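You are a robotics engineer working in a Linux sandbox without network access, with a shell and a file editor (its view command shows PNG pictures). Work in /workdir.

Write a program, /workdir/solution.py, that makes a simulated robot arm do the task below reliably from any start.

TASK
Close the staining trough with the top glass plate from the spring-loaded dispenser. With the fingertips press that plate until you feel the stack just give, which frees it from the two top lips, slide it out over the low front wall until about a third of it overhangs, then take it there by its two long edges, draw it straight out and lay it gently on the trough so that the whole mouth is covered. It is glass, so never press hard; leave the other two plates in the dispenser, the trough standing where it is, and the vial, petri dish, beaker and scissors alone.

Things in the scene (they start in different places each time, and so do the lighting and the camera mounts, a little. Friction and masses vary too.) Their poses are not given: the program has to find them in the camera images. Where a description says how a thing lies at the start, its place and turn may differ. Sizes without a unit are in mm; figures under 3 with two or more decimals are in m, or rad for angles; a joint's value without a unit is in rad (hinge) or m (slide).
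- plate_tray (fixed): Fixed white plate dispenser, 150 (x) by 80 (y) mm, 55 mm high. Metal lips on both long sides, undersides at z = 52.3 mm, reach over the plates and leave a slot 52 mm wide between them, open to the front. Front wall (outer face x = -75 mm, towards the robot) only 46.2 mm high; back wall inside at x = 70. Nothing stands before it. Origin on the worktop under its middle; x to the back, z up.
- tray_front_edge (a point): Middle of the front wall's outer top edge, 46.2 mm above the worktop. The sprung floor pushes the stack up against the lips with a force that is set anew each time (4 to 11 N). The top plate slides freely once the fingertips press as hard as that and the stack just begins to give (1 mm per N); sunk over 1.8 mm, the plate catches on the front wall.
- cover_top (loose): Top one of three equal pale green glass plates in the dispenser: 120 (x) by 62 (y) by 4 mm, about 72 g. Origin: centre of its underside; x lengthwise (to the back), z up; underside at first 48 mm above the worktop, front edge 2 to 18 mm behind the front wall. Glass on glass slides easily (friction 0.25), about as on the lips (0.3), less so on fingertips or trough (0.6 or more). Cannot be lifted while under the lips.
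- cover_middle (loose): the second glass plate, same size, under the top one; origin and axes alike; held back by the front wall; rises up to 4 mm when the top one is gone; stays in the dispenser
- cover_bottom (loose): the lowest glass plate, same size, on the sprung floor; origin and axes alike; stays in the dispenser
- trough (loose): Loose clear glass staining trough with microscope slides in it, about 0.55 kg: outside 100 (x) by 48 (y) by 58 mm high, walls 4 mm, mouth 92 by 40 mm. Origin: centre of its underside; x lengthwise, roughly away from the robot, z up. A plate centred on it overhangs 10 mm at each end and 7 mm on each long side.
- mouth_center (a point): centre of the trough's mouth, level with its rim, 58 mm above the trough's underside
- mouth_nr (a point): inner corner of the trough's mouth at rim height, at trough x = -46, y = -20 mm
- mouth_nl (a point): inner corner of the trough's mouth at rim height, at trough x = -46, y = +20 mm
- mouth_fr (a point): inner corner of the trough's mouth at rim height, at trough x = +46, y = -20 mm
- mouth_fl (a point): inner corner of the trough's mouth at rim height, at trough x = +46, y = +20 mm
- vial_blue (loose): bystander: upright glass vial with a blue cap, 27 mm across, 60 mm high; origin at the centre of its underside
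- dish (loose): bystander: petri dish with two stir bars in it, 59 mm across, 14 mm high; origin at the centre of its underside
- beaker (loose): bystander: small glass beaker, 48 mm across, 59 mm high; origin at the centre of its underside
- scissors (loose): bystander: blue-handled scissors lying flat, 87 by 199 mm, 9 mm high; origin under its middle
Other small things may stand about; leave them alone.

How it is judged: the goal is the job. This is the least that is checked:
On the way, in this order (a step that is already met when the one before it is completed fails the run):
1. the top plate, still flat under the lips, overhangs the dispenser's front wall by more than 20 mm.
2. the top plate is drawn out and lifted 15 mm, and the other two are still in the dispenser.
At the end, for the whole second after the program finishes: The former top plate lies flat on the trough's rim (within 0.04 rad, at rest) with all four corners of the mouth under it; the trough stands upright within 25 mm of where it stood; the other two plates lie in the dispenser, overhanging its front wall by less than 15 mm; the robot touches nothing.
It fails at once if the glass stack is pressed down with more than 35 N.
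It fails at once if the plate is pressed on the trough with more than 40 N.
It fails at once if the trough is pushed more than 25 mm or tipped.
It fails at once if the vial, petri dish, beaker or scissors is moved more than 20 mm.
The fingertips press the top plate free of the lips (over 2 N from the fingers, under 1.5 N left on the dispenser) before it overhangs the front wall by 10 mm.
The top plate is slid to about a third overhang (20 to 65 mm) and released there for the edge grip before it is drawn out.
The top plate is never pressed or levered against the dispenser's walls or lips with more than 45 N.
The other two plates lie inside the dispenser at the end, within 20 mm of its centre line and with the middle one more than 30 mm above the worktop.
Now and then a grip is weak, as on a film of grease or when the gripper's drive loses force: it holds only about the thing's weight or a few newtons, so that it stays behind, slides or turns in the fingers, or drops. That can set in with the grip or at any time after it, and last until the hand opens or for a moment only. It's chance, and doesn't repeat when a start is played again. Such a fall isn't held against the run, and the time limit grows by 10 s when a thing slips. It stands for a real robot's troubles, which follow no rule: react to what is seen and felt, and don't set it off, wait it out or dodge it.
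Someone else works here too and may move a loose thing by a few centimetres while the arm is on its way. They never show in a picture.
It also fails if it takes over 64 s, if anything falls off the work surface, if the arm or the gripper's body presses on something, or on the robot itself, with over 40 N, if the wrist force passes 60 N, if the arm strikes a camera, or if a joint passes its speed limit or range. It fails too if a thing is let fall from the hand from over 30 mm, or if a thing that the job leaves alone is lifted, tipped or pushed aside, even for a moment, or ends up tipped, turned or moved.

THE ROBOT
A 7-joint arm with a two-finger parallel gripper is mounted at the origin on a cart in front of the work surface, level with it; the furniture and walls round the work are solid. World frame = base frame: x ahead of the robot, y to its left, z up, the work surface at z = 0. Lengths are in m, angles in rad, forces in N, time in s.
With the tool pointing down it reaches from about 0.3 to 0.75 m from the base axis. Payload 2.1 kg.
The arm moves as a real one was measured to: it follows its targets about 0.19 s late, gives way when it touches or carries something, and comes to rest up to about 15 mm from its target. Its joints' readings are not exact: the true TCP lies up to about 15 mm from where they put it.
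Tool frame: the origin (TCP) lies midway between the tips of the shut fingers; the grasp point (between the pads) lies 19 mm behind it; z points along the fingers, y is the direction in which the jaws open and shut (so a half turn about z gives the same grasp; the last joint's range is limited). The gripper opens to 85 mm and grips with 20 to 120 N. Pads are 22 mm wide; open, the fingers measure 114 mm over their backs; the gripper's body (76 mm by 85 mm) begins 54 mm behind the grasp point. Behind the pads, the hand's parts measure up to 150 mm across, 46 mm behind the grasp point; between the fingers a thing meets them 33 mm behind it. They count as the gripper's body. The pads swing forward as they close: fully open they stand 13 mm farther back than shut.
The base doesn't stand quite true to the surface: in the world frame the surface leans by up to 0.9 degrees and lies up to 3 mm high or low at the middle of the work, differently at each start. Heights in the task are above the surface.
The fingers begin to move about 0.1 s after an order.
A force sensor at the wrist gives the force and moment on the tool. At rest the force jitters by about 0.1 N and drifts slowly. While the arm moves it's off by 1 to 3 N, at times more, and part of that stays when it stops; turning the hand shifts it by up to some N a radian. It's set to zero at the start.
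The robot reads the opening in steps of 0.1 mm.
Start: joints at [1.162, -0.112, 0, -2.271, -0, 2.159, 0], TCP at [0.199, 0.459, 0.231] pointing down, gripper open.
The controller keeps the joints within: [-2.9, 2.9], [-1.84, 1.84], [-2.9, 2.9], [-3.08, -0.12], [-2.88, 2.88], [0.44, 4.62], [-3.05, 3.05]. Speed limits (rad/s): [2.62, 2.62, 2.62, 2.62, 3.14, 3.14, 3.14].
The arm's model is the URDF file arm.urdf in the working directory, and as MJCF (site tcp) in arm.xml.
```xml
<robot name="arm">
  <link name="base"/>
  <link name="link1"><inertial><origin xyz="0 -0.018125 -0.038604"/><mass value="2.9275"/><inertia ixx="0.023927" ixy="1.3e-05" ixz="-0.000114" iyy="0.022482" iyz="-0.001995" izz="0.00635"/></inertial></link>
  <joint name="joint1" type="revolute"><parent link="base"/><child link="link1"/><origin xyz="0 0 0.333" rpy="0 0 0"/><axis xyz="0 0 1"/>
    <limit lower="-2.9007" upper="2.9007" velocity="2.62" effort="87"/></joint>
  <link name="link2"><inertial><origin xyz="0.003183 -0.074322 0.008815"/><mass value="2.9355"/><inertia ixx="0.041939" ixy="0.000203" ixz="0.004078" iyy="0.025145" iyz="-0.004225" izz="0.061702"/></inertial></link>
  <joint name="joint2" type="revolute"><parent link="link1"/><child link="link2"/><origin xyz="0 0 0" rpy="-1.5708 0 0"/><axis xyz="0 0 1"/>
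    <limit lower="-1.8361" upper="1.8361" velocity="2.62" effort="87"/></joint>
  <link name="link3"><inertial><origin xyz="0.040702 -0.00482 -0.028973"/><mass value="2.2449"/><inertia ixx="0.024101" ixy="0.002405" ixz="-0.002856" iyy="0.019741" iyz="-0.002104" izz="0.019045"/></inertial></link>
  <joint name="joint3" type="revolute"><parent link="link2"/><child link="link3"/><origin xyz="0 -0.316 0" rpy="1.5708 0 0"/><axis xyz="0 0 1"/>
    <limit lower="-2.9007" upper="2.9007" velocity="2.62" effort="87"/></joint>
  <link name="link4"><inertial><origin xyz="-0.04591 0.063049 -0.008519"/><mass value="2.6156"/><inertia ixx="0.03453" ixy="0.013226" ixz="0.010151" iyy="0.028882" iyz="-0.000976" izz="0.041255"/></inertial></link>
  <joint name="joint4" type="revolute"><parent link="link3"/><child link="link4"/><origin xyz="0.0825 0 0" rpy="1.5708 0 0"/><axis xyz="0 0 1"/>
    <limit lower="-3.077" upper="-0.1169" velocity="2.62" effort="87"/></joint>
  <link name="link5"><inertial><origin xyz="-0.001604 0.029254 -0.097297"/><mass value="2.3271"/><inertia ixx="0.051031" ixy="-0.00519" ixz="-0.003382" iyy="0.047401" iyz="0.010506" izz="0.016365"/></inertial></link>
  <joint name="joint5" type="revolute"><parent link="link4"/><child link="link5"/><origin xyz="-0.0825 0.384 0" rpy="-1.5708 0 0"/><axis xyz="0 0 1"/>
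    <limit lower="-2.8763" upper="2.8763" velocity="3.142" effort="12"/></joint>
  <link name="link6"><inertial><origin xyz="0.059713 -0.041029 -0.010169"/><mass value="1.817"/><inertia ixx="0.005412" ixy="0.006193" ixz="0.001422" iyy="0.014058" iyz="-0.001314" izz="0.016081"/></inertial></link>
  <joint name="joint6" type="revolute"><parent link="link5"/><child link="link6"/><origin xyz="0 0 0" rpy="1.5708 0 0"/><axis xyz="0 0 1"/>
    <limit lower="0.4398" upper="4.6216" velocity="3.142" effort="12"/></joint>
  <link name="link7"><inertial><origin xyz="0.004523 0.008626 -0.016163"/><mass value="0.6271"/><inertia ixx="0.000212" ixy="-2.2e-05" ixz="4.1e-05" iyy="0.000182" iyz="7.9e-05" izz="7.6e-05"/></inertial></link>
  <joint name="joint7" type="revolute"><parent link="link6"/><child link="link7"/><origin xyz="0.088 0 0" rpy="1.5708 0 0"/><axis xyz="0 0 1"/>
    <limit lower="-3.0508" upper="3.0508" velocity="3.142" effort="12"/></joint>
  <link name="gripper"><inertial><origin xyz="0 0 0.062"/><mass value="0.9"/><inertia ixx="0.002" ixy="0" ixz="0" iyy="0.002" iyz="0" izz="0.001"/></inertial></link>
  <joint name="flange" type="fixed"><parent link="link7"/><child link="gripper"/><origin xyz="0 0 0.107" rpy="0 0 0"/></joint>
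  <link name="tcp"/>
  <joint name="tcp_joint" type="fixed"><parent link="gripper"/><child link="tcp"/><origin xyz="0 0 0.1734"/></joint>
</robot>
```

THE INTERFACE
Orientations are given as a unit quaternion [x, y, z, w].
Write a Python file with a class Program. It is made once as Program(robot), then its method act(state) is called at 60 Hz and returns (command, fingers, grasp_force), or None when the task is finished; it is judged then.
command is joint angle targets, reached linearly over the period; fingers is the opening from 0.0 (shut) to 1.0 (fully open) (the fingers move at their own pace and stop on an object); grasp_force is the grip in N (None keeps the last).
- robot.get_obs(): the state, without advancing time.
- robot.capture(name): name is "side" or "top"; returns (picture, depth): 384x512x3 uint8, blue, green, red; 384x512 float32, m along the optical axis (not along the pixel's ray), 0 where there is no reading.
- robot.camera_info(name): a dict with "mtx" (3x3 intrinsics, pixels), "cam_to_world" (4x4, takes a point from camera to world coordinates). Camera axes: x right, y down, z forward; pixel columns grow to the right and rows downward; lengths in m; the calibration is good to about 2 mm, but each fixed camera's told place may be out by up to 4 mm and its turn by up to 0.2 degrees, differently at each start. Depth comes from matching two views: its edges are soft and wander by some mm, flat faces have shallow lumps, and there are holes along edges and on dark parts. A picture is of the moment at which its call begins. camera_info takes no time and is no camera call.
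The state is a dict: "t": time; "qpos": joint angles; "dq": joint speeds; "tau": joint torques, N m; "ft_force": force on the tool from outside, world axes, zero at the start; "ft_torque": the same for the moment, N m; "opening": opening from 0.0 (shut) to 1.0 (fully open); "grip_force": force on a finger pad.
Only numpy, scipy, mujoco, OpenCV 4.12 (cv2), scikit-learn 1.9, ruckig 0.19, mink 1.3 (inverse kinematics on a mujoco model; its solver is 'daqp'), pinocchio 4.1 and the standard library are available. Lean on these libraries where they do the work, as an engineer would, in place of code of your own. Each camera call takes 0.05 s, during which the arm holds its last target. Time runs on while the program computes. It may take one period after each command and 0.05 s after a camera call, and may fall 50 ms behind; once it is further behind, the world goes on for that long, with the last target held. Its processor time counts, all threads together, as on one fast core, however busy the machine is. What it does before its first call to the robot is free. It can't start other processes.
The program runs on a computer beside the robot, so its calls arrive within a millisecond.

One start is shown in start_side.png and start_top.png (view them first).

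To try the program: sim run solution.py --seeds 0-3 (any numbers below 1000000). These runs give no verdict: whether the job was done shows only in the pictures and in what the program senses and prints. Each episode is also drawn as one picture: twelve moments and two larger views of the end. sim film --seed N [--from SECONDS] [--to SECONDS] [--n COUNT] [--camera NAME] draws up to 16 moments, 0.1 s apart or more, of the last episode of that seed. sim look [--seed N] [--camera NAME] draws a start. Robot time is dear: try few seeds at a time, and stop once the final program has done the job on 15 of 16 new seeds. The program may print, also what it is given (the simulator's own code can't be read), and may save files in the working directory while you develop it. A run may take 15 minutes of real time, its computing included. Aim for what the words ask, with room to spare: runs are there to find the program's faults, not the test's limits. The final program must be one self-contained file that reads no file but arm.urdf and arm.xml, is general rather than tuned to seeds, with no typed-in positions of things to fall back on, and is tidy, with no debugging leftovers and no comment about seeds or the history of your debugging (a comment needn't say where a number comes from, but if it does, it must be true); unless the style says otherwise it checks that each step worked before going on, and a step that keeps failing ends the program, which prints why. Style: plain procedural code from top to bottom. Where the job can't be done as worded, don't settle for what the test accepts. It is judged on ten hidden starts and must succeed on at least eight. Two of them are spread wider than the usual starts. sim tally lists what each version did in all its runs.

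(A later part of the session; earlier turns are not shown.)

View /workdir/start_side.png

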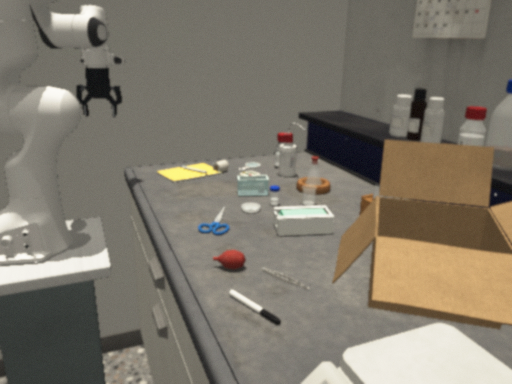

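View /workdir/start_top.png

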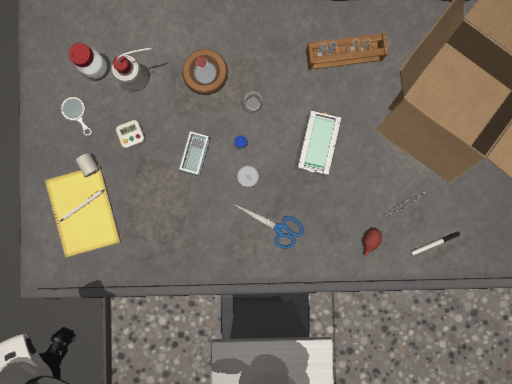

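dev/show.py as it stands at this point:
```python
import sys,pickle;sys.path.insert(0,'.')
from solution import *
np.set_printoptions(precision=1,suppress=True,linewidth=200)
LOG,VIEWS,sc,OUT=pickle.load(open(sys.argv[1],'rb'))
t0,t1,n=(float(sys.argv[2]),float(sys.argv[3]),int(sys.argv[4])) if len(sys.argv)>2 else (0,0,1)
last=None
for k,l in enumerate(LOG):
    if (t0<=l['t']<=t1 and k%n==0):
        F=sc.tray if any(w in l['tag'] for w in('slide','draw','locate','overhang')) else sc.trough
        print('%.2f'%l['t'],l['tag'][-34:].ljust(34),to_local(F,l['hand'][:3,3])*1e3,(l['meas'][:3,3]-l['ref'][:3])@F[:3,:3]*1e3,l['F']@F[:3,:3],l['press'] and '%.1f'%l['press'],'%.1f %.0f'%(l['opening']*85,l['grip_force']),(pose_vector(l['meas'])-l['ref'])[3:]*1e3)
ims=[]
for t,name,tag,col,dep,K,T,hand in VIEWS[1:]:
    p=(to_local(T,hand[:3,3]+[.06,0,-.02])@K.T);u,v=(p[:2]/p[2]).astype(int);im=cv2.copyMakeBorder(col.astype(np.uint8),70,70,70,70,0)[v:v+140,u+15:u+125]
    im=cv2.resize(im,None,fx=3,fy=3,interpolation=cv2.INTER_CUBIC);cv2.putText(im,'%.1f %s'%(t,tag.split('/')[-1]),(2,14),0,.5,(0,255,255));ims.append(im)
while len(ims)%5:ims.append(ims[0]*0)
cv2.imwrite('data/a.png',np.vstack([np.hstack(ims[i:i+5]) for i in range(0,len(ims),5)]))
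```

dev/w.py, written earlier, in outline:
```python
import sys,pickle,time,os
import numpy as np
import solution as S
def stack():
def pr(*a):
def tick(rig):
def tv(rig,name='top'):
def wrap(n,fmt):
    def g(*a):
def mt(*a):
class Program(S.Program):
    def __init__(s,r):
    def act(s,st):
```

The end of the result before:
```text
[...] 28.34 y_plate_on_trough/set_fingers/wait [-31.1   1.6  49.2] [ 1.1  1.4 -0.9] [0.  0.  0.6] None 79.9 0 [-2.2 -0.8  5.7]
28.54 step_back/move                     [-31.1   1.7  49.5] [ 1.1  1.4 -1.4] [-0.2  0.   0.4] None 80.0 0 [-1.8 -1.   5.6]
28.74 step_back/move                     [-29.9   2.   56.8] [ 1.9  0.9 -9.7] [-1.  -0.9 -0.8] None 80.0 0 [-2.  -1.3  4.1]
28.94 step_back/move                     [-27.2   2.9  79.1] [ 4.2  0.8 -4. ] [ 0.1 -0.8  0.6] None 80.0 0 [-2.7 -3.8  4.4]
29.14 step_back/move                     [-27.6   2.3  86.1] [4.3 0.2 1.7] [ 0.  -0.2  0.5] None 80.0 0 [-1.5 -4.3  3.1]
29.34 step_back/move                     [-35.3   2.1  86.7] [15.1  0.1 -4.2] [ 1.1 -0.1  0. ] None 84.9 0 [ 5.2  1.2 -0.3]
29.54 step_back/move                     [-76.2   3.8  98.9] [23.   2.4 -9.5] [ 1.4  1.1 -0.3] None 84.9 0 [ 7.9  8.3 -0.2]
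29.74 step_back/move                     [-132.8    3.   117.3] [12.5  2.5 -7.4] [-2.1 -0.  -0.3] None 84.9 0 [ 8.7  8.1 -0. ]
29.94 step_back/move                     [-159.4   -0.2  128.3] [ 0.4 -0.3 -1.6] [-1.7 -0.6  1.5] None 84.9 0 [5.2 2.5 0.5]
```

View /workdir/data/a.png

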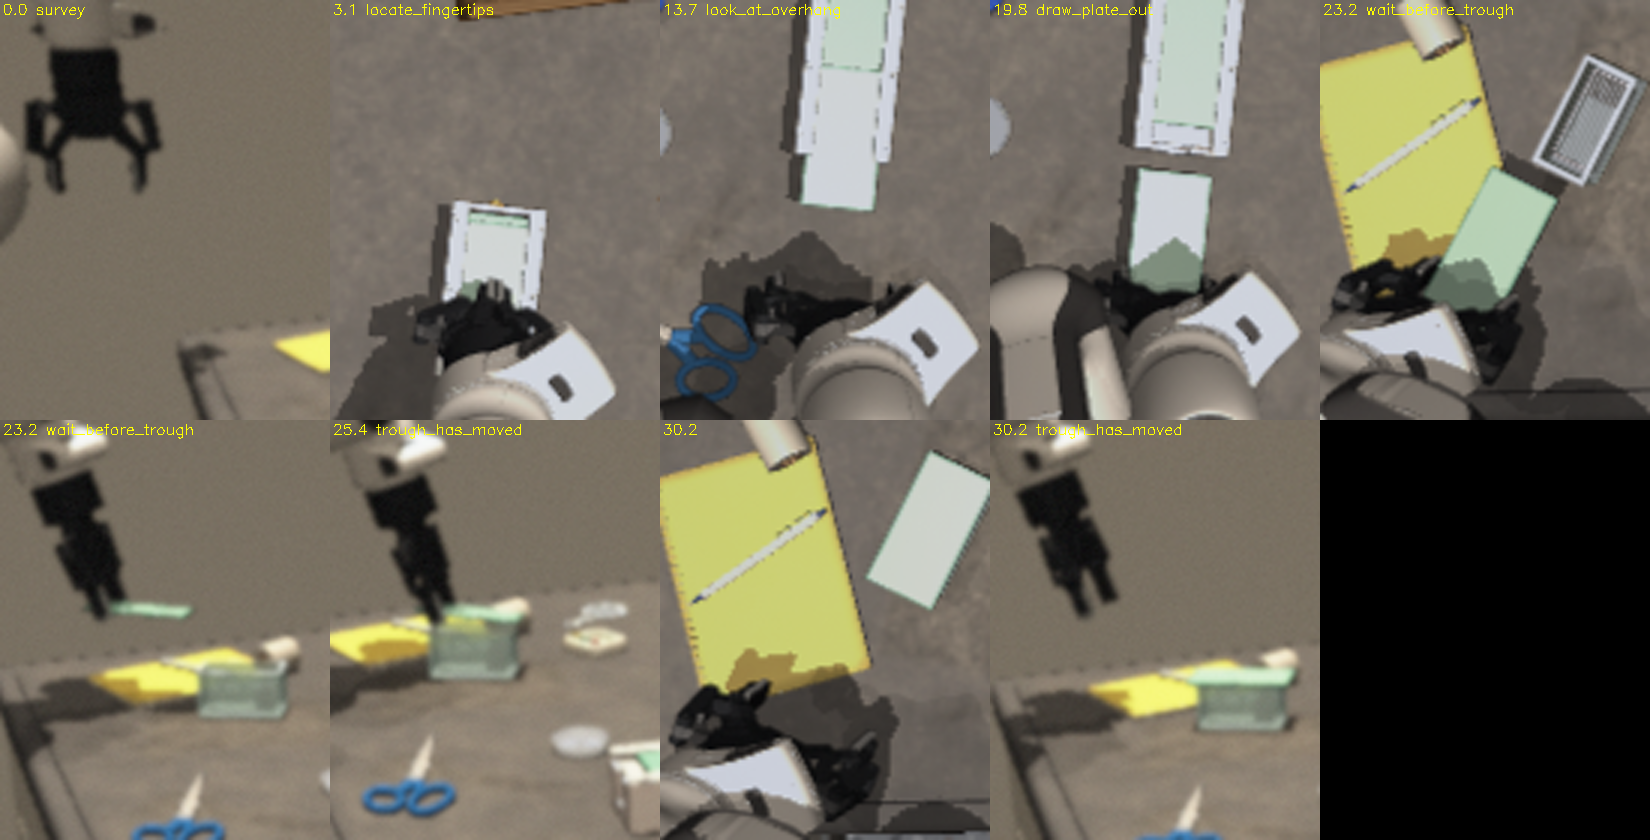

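```bash
cd /workdir; python dev/show.py data/w_612_-130.pkl 21.15 21.5 1 | cut -c1-6,85-
cat > dev/emu.py <<'E'
import sys;sys.path.insert(0,'/workdir/dev')
import w
def make(cases):
  class Program(w.Program):
    t0=None;done=False
    def act(s,st):
        r=super().act(st)
        if r is None or not w.LOG or s.done: return r
        key=min(cases,key=lambda k:abs(k[0]-w.SC[0].tray[0,3]*1e3)+abs(k[1]-w.SC[0].tray[1,3]*1e3))
        tag,delay,dur,width=cases[key]
        if s.t0 is None and tag in w.LOG[-1]['tag']: s.t0=st['t']+delay
        if s.t0 is not None and st['t']>s.t0:
            if st['t']>s.t0+dur or r[1]>.5: s.done=True;w.pr('EMU over')
            else: return r[0],width/85,r[2]
        return r
  return Program
E
cat > dev/e1.py <<'E'
import sys;sys.path.insert(0,'/workdir/dev')
import emu
Program=emu.make({(673,81):('close_on_plate',1.3,1.0,66),(625,-64):('wait_before_trough',1.6,.5,68),(587,190):('wait_before_trough',1.3,.35,62.3),(589,-138):('close_on_plate',2.55,.4,68)})
E
time sim run dev/e1.py --seeds 0-3 | grep -v -E 'contrast|correct_hand'
```

```text
21.16 [ 1.5 -0.9  0.5] None 60.6 34 [25.1  5.4  0.9]
21.18 [ 1.9 -1.3  0.8] None 60.6 34 [25.6  5.5  1.4]
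21.19 [ 1.8 -1.6  1.1] None 60.6 34 [26.3  5.4  2. ]
21.21 [ 1.8 -1.4  1.2] None 60.6 34 [26.9  5.1  2.7]
21.23 [ 1.7 -0.8  1.1] None 60.6 34 [27.6  4.5  3.3]
21.24 [ 1.6 -0.1  0.8] None 60.6 33 [28.2  3.8  4.1]
21.26 [1.3 0.6 0.7] None 60.6 30 [28.9  2.8  5. ]
21.27 [1.2 1.  0.9] None 60.3 33 [29.5  1.9  5.8]
21.29 [1.  1.4 0.9] None 60.3 33 [30.   1.6  6.7]
21.31 [1.  1.8 1. ] None 60.3 33 [30.6  1.6  7.5]
21.32 [1.7 2.3 1.1] None 60.3 33 [31.1  1.7  8.2]
21.34 [1.8 2.8 1.4] None 60.3 33 [31.5  2.   8.8]
21.36 [2.2 3.5 1.5] None 60.3 33 [31.9  2.4  9.3]
21.38 [2.1 3.6 1.6] None 60.3 33 [32.2  2.6  9.8]
21.39 [1.8 3.5 1.6] None 60.3 33 [32.6  2.9 10.2]
21.41 [1.8 3.2 1.3] None 60.3 33 [32.8  3.2 10.4]
21.43 [1.7 2.1 1.1] None 60.3 33 [33.1  3.7 10.5]
21.44 [1.6 1.1 0.1] None 60.3 33 [33.3  4.2 10.5]
21.46 [ 1.2  0.3 -0.7] None 60.3 33 [33.5  4.9 10.3]
21.48 [ 1.  -0.2 -1.3] None 60.3 33 [33.6  5.8 10. ]
21.49 [ 0.3 -0.2 -1.4] None 60.3 33 [33.7  6.7  9.5]
seed 0: ran (40.78 s, 0.62 s of it while the program computed)
  peaks (forces smoothed over 0.04 s; joint_speed as a share of its limit): {'wrist_N': 11.36, 'joint_speed': 0.54}
  printed:
    0.0     find_trough [ 547.3 -135.2    3.  -200.     2.3    7.5]
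    0.0     survey [ 673.6   81.9    4.6 -294.     3.     7.3]
    9.9 The stack gives at 11.2 N.
    14.6     match_plate (array([-0. ,  2.3,  0. ]), '0.91')
    14.6 The plate overhangs by 40 mm.
    19.8 EMU over
    20.3 The plate did not come with the fingers.
    22.8     match_plate (array([-2.3,  1.7,  0. ]), '0.86')
    22.8 The plate overhangs by 46 mm.
    29.2     match_plate (array([ 1.1,  2.5, -0. ]), '0.94')
    31.8     find_trough [ 547.3 -135.2    3.  -200.     2.3    7.5]
    31.8     see_droop 0.009
    31.8     match_plate (array([-4. , -0.8,  0. ]), '0.78')
    34.1     trough_has_moved False
    39.0     match_plate (array([ 0.8,  1.2, -0. ]), '0.82')
    39.0     trough_has_moved False
    39.0 The plate lies on the trough with 10 mm to spare round the mouth.
    /workdir/data/w_673_81.pkl
seed 1: stopped at 74.00 s: out of time (74.0 s, 1.83 s of it while the program computed)
  peaks (forces smoothed over 0.04 s; joint_speed as a share of its limit): {'wrist_N': 9.56, 'joint_speed': 0.62}
  printed:
    0.0     find_trough [ 559.5  313.6   -2.7 -175.    13.8   -1.3]
    0.0     survey [625.6 -65.   -4.  269.   13.    4.7]
    9.0 The stack gives at 8.5 N.
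    13.8     match_plate (array([ 2.3, -2.8,  0. ]), '0.93')
    13.8 The plate overhangs by 44 mm.
    20.0     match_plate (array([-2., -0.,  0.]), '0.72')
    22.2 EMU over
    23.9     find_trough [ 559.5  313.6   -2.7 -175.    13.8   -1.3]
    23.9 Looking for the plate.
    26.6     match_plate (array([-9.7, -6.5,  0. ]), '0.25')
    26.6     match_plate (array([-3.7,  0.3,  0. ]), '0.58')
    26.6     see_loose_plate [ 444.6   99.6    9.1  298.3  -52.3 -117.7]
    35.8     find_trough [ 559.5  313.6   -2.7 -175.    13.8   -1.3]
    38.3     trough_has_moved False
    43.3     match_plate (array([-5.5,  8.8,  0. ]), '0.76')
    43.3     trough_has_moved False
    43.3 The plate lies on the trough with 1 mm to spare round the mouth.
    43.3 Looking for the plate.
    45.8     match_plate (array([-5.2,  8.5,  0. ]), '0.77')
    45.8     trough_has_moved False
    45.8 The plate lies on the trough with 1 mm to spare round the mouth.
    45.8     match_plate (array([ 0.3, -1.2, -0. ]), '0.77')
    45.8     see_loose_plate [ 556.8  322.7   59.8 -141.    16.8   13.7]
    54.1     find_trough [ 563.6  318.2   -2.7 -236.    13.7   -2.2]
    56.6     trough_has_moved False
    61.2     match_plate (array([ 1.2,  6.5, -0. ]), '0.84')
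    61.2     trough_has_moved False
    61.2 The plate lies on the trough with 1 mm to spare round the mouth.
    61.2 Looking for the plate.
    /workdir/data/w_625_-64.pkl
    64.0     match_plate (array([1.5, 6.3, 0. ]), '0.81')
    64.0     trough_has_moved False
    64.0 The plate lies on the trough with 1 mm to spare round the mouth.
    64.0     match_plate (array([-0.8, -0. , -0. ]), '0.80')
    64.0     see_loose_plate [ 567.5  323.7   59.4 -296.1   30.3   17.3]
    72.8     find_trough [ 564.7  322.    -2.7 -144.    13.8   -0.9]
seed 2: ran (45.53 s, 1.18 s of it while the program computed)
  peaks (forces smoothed over 0.04 s; joint_speed as a share of its limit): {'wrist_N': 9.55, 'joint_speed': 0.6}
  printed:
    0.0     find_trough [ 547.5 -218.5   -0.8 -410.     1.3   12.9]
    0.0     survey [ 587.6  190.1    4.4 -246.    -0.8   12.9]
    9.2 The stack gives at 8.2 N.
    14.0     match_plate (array([ 1.2,  0.5, -0. ]), '0.90')
    14.0 The plate overhangs by 41 mm.
    20.2     match_plate (array([1.2, 1.5, 0. ]), '0.83')
    21.9 EMU over
    23.2     find_trough [ 547.5 -218.5   -0.8 -410.     1.3   12.9]
    23.2 Looking for the plate.
    26.2     match_plate (array([8.8, 8. , 0. ]), '0.25')
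    26.2     match_plate (array([ 1.7, -3.2, -0. ]), '0.56')
    26.2     see_loose_plate [ 436.5  105.2   11.2 -271.1  -13.5    4.4]
    36.1     find_trough [ 547.5 -218.5   -0.8 -410.     1.3   12.9]
    38.5     trough_has_moved False
    43.7     match_plate (array([-1.5,  3.2,  0. ]), '0.81')
    43.7     trough_has_moved False
    43.7 The plate lies on the trough with 6 mm to spare round the mouth.
    /workdir/data/w_587_190.pkl
seed 3: stopped at 64.00 s: out of time (64.0 s, 1.62 s of it while the program computed)
  peaks (forces smoothed over 0.04 s; joint_speed as a share of its limit): {'wrist_N': 11.42, 'joint_speed': 0.6}
  printed:
    0.0     find_trough [ 560.6  190.3   -2.9 -308.   -13.     6.2]
    0.0     survey [ 589.4 -138.2   -3.1   50.   -14.3    1.3]
    9.9 The stack gives at 10.5 N.
    14.7     match_plate (array([ 0.3, -2.8,  0. ]), '0.81')
    14.7 The plate overhangs by 40 mm.
    20.5 EMU over
    20.6     match_plate (array([-2.3,  9.1,  0. ]), '0.49')
    21.5 Looking for the plate.
    24.2     match_plate (array([-9.2, -6.8,  0. ]), '0.23')
    24.2     match_plate (array([ 2.9, -0.3, -0. ]), '0.54')
    24.2     see_loose_plate [ 446.  -145.    -1.6  109.   -22.8  -19.7]
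    32.0 Looking for the plate.
    35.1     match_plate (array([-9.2, -6.5,  0. ]), '0.23')
    35.1     match_plate (array([ 0.5, -2.5,  0. ]), '0.53')
    35.1     see_loose_plate [ 448.9 -158.7   -0.9   76.   -32.6  -49.4]
    42.9 Looking for the plate.
    46.0     match_plate (array([-9.4, -6.3,  0. ]), '0.22')
    46.0     match_plate (array([ 2. ,  0.8, -0. ]), '0.54')
    46.0     see_loose_plate [ 451.9 -175.7   -0.7   50.   -13.9    4.8]
    53.9 Looking for the plate.
    57.0     match_plate (array([-10. ,   3.7,   0. ]), '0.22')
    57.0     match_plate (array([ 1.5, -1.2,  0. ]), '0.54')
    57.0     see_loose_plate [ 450.5 -165.8   -0.9   69.   -29.8  -20.5]
    /workdir/data/w_589_-138.pkl
seed 0 drawn, picture: /workdir/pics/film_21_0.png
seed 1 drawn, picture: /workdir/pics/film_21_1.png
seed 2 drawn, picture: /workdir/pics/film_21_2.png
seed 3 drawn, picture: /workdir/pics/film_21_3.png
4 run

real	3m28.539s
user	0m0.043s
sys	0m0.028s
```

```bash
cd /workdir; python dev/show.py data/w_589_-138.pkl 19 33 12; sim film --seed 3 --from 19 --to 33 --n 16 --camera side
```

View /workdir/pics/film_21_3.png

View /workdir/pics/film_21_1.png

```text
19.09 take_plate/draw_plate_out/move     [-107.1   -0.4   33.5] [10.5 -0.8  2.5] [ 6.1 -0.4 -1.4] None 60.8 35 [ 0.2 -7.7 -0.7]
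19.29 take_plate/draw_plate_out/move     [-118.5    0.4   32.8] [8.  0.1 2.2] [ 5.7 -0.6 -0.5] None 60.8 35 [-0.7 -5.3 -1.1]
19.49 take_plate/draw_plate_out/move     [-128.9    0.7   32.8] [6.7 0.4 2.2] [ 5.6 -0.3 -0.9] None 60.8 35 [-0.1 -4.2 -1. ]
19.69 take_plate/draw_plate_out/move     [-138.9    0.3   32.4] [5.6 0.1 2. ] [ 5.7  0.3 -0.2] None 60.8 34 [ 0.2 -2.7 -1.6]
19.89 take_plate/draw_plate_out/move     [-148.9   -0.4   32. ] [ 4.6 -0.6  1.6] [ 5.7  0.4 -0.3] None 60.8 34 [ 1.1 -1.3 -2.8]
20.09 take_plate/draw_plate_out/move     [-160.6   -0.3   30.6] [ 1.9 -0.5  0.4] [ 1.3  1.1 -0. ] None 60.8 34 [ 1.8  3.1 -2.4]
20.29 take_plate/draw_plate_out/move     [-176.5   -0.6   27.8] [-5.1 -0.7 -2.3] [-0.4  0.  -0.3] None 67.9 0 [-0.5 13.1 -2.2]
20.49 take_plate/draw_plate_out/wait     [-179.6   -1.1   28.5] [-8.1 -1.3 -1.6] [-0.1 -0.1  0. ] None 68.0 0 [-0.9 10.8 -2.9]
20.79 _on_trough/wait_before_trough/move [ -38.5 -358.    31. ] [-1.6 -2.3  0.2] [-0.1 -0.4 -0.1] None 40.0 0 [-0.1  1.3 -1.5]
20.99 _on_trough/wait_before_trough/move [ -37.4 -358.1   35.4] [  0.4  -1.7 -14.1] [ 0.4  0.7 -1.1] None 10.0 0 [ 3.4  1.7 -3.4]
21.19 _on_trough/wait_before_trough/move [ -38.  -360.8   63.9] [  1.5  -3.2 -19.2] [ 1.   0.5 -0.2] None 0.0 0 [ 6.1 -4.4 -7.1]
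21.39 _on_trough/wait_before_trough/move [ -38.7 -359.    94. ] [ 1.7 -0.9 -4.2] [-1.3  0.8  0.8] None 0.0 0 [ 8.4 -3.8 -4.8]
21.59 go_out_of_view/move                [ -40.7 -359.2  100.1] [-0.4 -1.   0.3] [-0.4  0.1  0.5] None 0.0 0 [ 5.1  1.9 -3.9]
21.79 go_out_of_view/move                [ -43.1 -358.1  105.2] [ -3.8   0.9 -11.4] [-0.   0.5 -0.9] None 0.0 0 [ 4.8  2.5 -0.2]
21.99 go_out_of_view/move                [ -40.8 -358.4  125.4] [-2.5  1.2 -5.4] [-0.4  0.4  0.4] None 0.0 0 [ 5.3  0.8 -0.8]
22.19 go_out_of_view/move                [ -40.7 -358.   131.5] [-1.9  0.9 -0. ] [-0.  -0.1 -0. ] None 0.0 0 [ 2.3 -0.4  1.2]
22.39 go_out_of_view/move                [ -42.3 -354.7  132.9] [  8.3 -11.8  -1.8] [-0.1 -0.4  0. ] None 25.6 0 [-19.7  -7.2  -2.8]
22.59 go_out_of_view/move                [ -64.2 -326.2  137.6] [ 18.6 -25.6  -5.8] [ 0.9 -1.5  0.8] None 55.3 0 [-44.  -15.5  -8.8]
22.79 go_out_of_view/move                [-108.2 -268.5  148.1] [ 26.  -34.5  -9. ] [ 1.7  1.1 -0.2] None 82.8 0 [-62.2 -17.9 -10.1]
22.99 go_out_of_view/move                [-166.2 -196.1  164.2] [ 25.3 -35.1  -8.3] [ 0.7 -0.3  1.4] None 84.9 0 [-64.4 -13.  -10.1]
23.19 go_out_of_view/move                [-224.5 -126.6  180.3] [ 23.3 -38.   -7.6] [ 1.1 -1.1  0.8] None 84.9 0 [-69.2 -13.3  -7.3]
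23.39 go_out_of_view/move                [-278.9  -54.9  197.3] [ 24.3 -38.9  -5.9] [ 2.6 -0.6  0.8] None 84.9 0 [-74.8 -16.1  -1.7]
23.59 go_out_of_view/move                [-331.3   18.4  212.9] [ 25.5 -37.7  -5.4] [ 0.8  0.7 -0.8] None 84.9 0 [-77.5 -15.5   3.6]
23.79 go_out_of_view/move                [-379.9   87.4  227.3] [ 17.7 -24.6  -2.6] [0.9 2.1 0. ] None 84.9 0 [-55.1 -12.9   4.2]
23.99 go_out_of_view/move                [-413.8  131.6  236.3] [  5.4 -10.1   0.2] [-1.   1.6  0.5] None 84.9 0 [-29.9 -10.1   3.6]
24.19 go_out_of_view/move                [-427.   148.5  239.3] [-3.7  1.   1.9] [-0.8  1.1  0.2] None 84.9 0 [-8.5 -6.6  2.1]
24.79 pick_plate_up/move                 [-426.3  148.   237.9] [-6.3  4.6  1.4] [-0.4  0.3  0.1] None 84.9 0 [ 3.3 -1.  -2.3]
24.99 pick_plate_up/move                 [-413.   135.6  236.2] [-14.1  18.6   4.9] [-1.7  2.3  0.9] None 84.9 0 [27.2 -0.3 -1.1]
25.19 pick_plate_up/move                 [-377.6   94.5  228.8] [-20.6  29.9   8. ] [-0.3  2.3  0.3] None 84.9 0 [48.  -2.8  1.3]
25.39 pick_plate_up/move                 [-324.6   28.2  214.7] [-24.8  34.5   8.2] [0.8 1.2 1.3] None 84.9 0 [57.8 -0.3  4.7]
25.59 pick_plate_up/move                 [-268.3  -45.6  198. ] [-27.5  32.7   6.1] [0.4 0.6 1.3] None 84.9 0 [58.   6.   7.1]
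25.79 pick_plate_up/move                 [-211.4 -116.2  182.7] [-30.3  33.3   5.6] [-0.9  1.2  1.2] None 84.9 0 [61.6  7.9  6.1]
25.99 pick_plate_up/move                 [-152.7 -186.2  167.7] [-32.4  34.5   5.3] [ 0.1 -1.  -2.2] None 84.9 0 [66.3 10.3  5. ]
26.19 pick_plate_up/move                 [ -90.8 -254.4  153.6] [-28.2  33.3   5. ] [1.4 1.2 0.3] None 84.9 0 [62.8 12.1  4. ]
26.39 pick_plate_up/move                 [ -39.5 -310.5  142.9] [-15.8  22.1   3.5] [ 3.1 -1.3 -1.2] None 84.9 0 [41.   7.   0.9]
26.59 pick_plate_up/move                 [ -11.7 -345.5  136.6] [-5.   6.3  1.2] [ 0.2 -1.5  0.5] None 84.9 0 [14.7  1.7 -1.2]
26.79 pick_plate_up/move                 [  -5.2 -355.5  134.8] [-0.1 -2.3 -0.2] [ 0.4 -0.4 -0.2] None 84.9 0 [ 1.1 -0.3 -2.2]
26.99 pick_plate_up/move                 [  -5.2 -355.6  132. ] [ 0.1 -2.3  8.9] [0.1 0.1 0.6] None 84.9 0 [ 0.9  1.3 -1.3]
27.19 pick_plate_up/move                 [  -4.6 -355.5  105.4] [ 1.3 -2.  18.5] [-0.4 -0.3  0.4] None 84.9 0 [ 1.6 -0.9 -1.2]
27.39 pick_plate_up/move                 [  -7.  -355.1   64.2] [-0.3 -1.4 17.4] [-0.5  0.6  0.4] None 84.9 0 [2.6 0.  1.1]
27.59 pick_plate_up/move                 [  -8.8 -353.9   25.9] [-1.6  0.  11.2] [ 0.7 -0.2 -2.5] None 84.9 0 [ 5.3 -0.4  1.8]
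27.79 pick_plate_up/move                 [  -8.8 -352.9    7.8] [-1.4  1.  -0.3] [-0.  -0.3 -0.7] None 84.9 0 [6.2 1.2 1.6]
27.99 pick_plate_up/settle/wait          [  -6.7 -352.9    8. ] [ 0.7  1.  -0.1] [ 0.3 -0.1 -0.1] None 84.9 0 [ 5.  -1.6  0.2]
28.19 ck_plate_up/lower_until_touch/move [  -6.3 -352.9    8.2] [1.1 1.  0.3] [-0.2 -0.   0.1] None 84.9 0 [ 3.8 -2.1 -0. ]
28.39 ck_plate_up/lower_until_touch/move [  -6.7 -352.9    7.1] [0.7 1.1 2. ] [-0.4 -0.   0.7] None 84.9 0 [ 2.9 -1.4  0.4]
28.59 ck_plate_up/lower_until_touch/move [  -7.3 -352.8    2.6] [-0.   1.2  1.5] [-0.1  0.3 -0.2] None 84.9 0 [ 2.1 -0.8  0.9]
28.79 ck_plate_up/lower_until_touch/move [  -7.2 -353.1   -1.6] [0.  1.  1.3] [-0.   0.2  0.4] None 84.9 0 [ 1.6 -0.3  1. ]
28.99 ck_plate_up/lower_until_touch/move [  -7.  -353.5   -5.5] [0.2 0.6 1.4] [-0.  -0.1 -0. ] None 84.9 0 [ 1.  -0.3  0.8]
29.19 ck_plate_up/lower_until_touch/move [  -6.9 -353.8   -9.3] [0.2 0.4 1.6] [-0.3  0.2 -0. ] None 84.9 0 [ 0.7 -0.3  0.5]
29.39 ck_plate_up/lower_until_touch/move [  -6.9 -354.   -13.3] [0.2 0.3 1.7] [-0.1 -0.1  0.8] None 84.9 0 [ 0.5 -0.4  0.4]
29.59 pick_plate_up/move                 [  -5.8 -354.   -13. ] [1.1 0.1 0.1] [-0.1  0.1  0.3] None 85.1 0 [ 0.7 -2.2 -0.8]
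29.79 pick_plate_up/move                 [  -4.6 -354.   -11.4] [ 2.1 -0.3 -3.5] [-0.3  0.6 -0.5] None 85.1 0 [ 0.5 -4.9 -2.5]
29.99 pick_plate_up/settle/wait          [  -1.9 -354.3   -7.3] [ 4.7 -0.7 -0.3] [ 0.  -0.1  0.7] None 85.1 0 [  0.  -11.7  -6. ]
30.19 pick_plate_up/settle/wait          [  -2.5 -354.9   -6.3] [ 4.1 -1.3  0.7] [-0.1 -0.   0.4] None 84.9 0 [ -1.  -11.2  -6.3]
30.39 pick_plate_up/settle               [  -3.5 -355.    -6. ] [ 3.1 -1.4  1. ] [-0.1 -0.2  0.3] None 84.9 0 [-1.1 -9.4 -5.5]
30.59 pick_plate_up/settle               [  -4.3 -354.9   -6.2] [ 2.3 -1.3  0.8] [ 0.1 -0.2  0.1] None 84.9 0 [-0.9 -7.3 -4.5]
30.79 pick_plate_up/settle               [  -4.9 -354.7   -6.4] [ 1.7 -1.1  0.6] [-0.1  0.   0.3] None 84.9 0 [-0.6 -5.3 -3.6]
30.99 pick_plate_up/close_on_plate       [  -5.4 -354.5   -6.6] [ 1.2 -0.9  0.4] [-0.1  0.1  0. ] None 82.6 0 [-0.2 -3.7 -2.9]
31.19 pick_plate_up/close_on_plate       [  -5.1 -353.4   -4. ] [1.6 0.2 1.8] [-0.2  0.2  0.1] None 71.5 0 [ 1.6 -4.  -3. ]
31.39 up/close_on_plate/set_fingers/wait [  -4.9 -352.5   -0.9] [1.7 1.1 3. ] [-0.3  1.1  2.2] None 60.3 0 [ 2.4 -4.6 -3. ]
31.59 up/close_on_plate/set_fingers/wait [  -4.5 -351.5    3.8] [2.4 1.4 3.9] [-0.4  1.4  3.6] None 34.9 0 [ 2.6 -6.4 -3.2]
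31.79 up/close_on_plate/set_fingers/wait [  -6.9 -351.7    3.9] [0.  1.2 2.5] [-0.4  0.8  2.5] None 5.0 3 [ 1.7 -3.2 -1.8]
31.99 up/close_on_plate/set_fingers/wait [  -7.2 -351.9    3.7] [-0.3  1.  -0.4] [-0.7  0.9  4.4] None 0.0 1 [ 1.2 -1.9 -1.2]
32.19 go_out_of_view/move                [  -8.  -353.4    4. ] [-1.2 -0.6 -5.2] [-0.2  0.   0.1] None 0.0 0 [-2.   1.3  0.2]
32.39 go_out_of_view/move                [  -6.5 -354.2   18.6] [ -0.1  -2.  -22.4] [-0.3 -0.6 -1.6] None 0.0 0 [-4.   2.6  0.1]
32.59 go_out_of_view/move                [  -4.1 -354.6   64. ] [  1.7  -3.2 -27.1] [ 1.1 -1.  -1.1] None 0.0 0 [-4.9  2.5 -1.7]
32.79 go_out_of_view/move                [  -6.4 -354.2  110.7] [ -1.   -3.3 -14.2] [-0.6  0.4  1.5] None 0.0 0 [-4.4  4.6 -1.2]
32.99 go_out_of_view/move                [  -6.9 -352.6  129.4] [-1.6 -1.7 -1.5] [ 0.2 -0.6  0.7] None 0.0 0 [-2.6  5.8 -0.3]
picture: /workdir/pics/part_0_3.png
```

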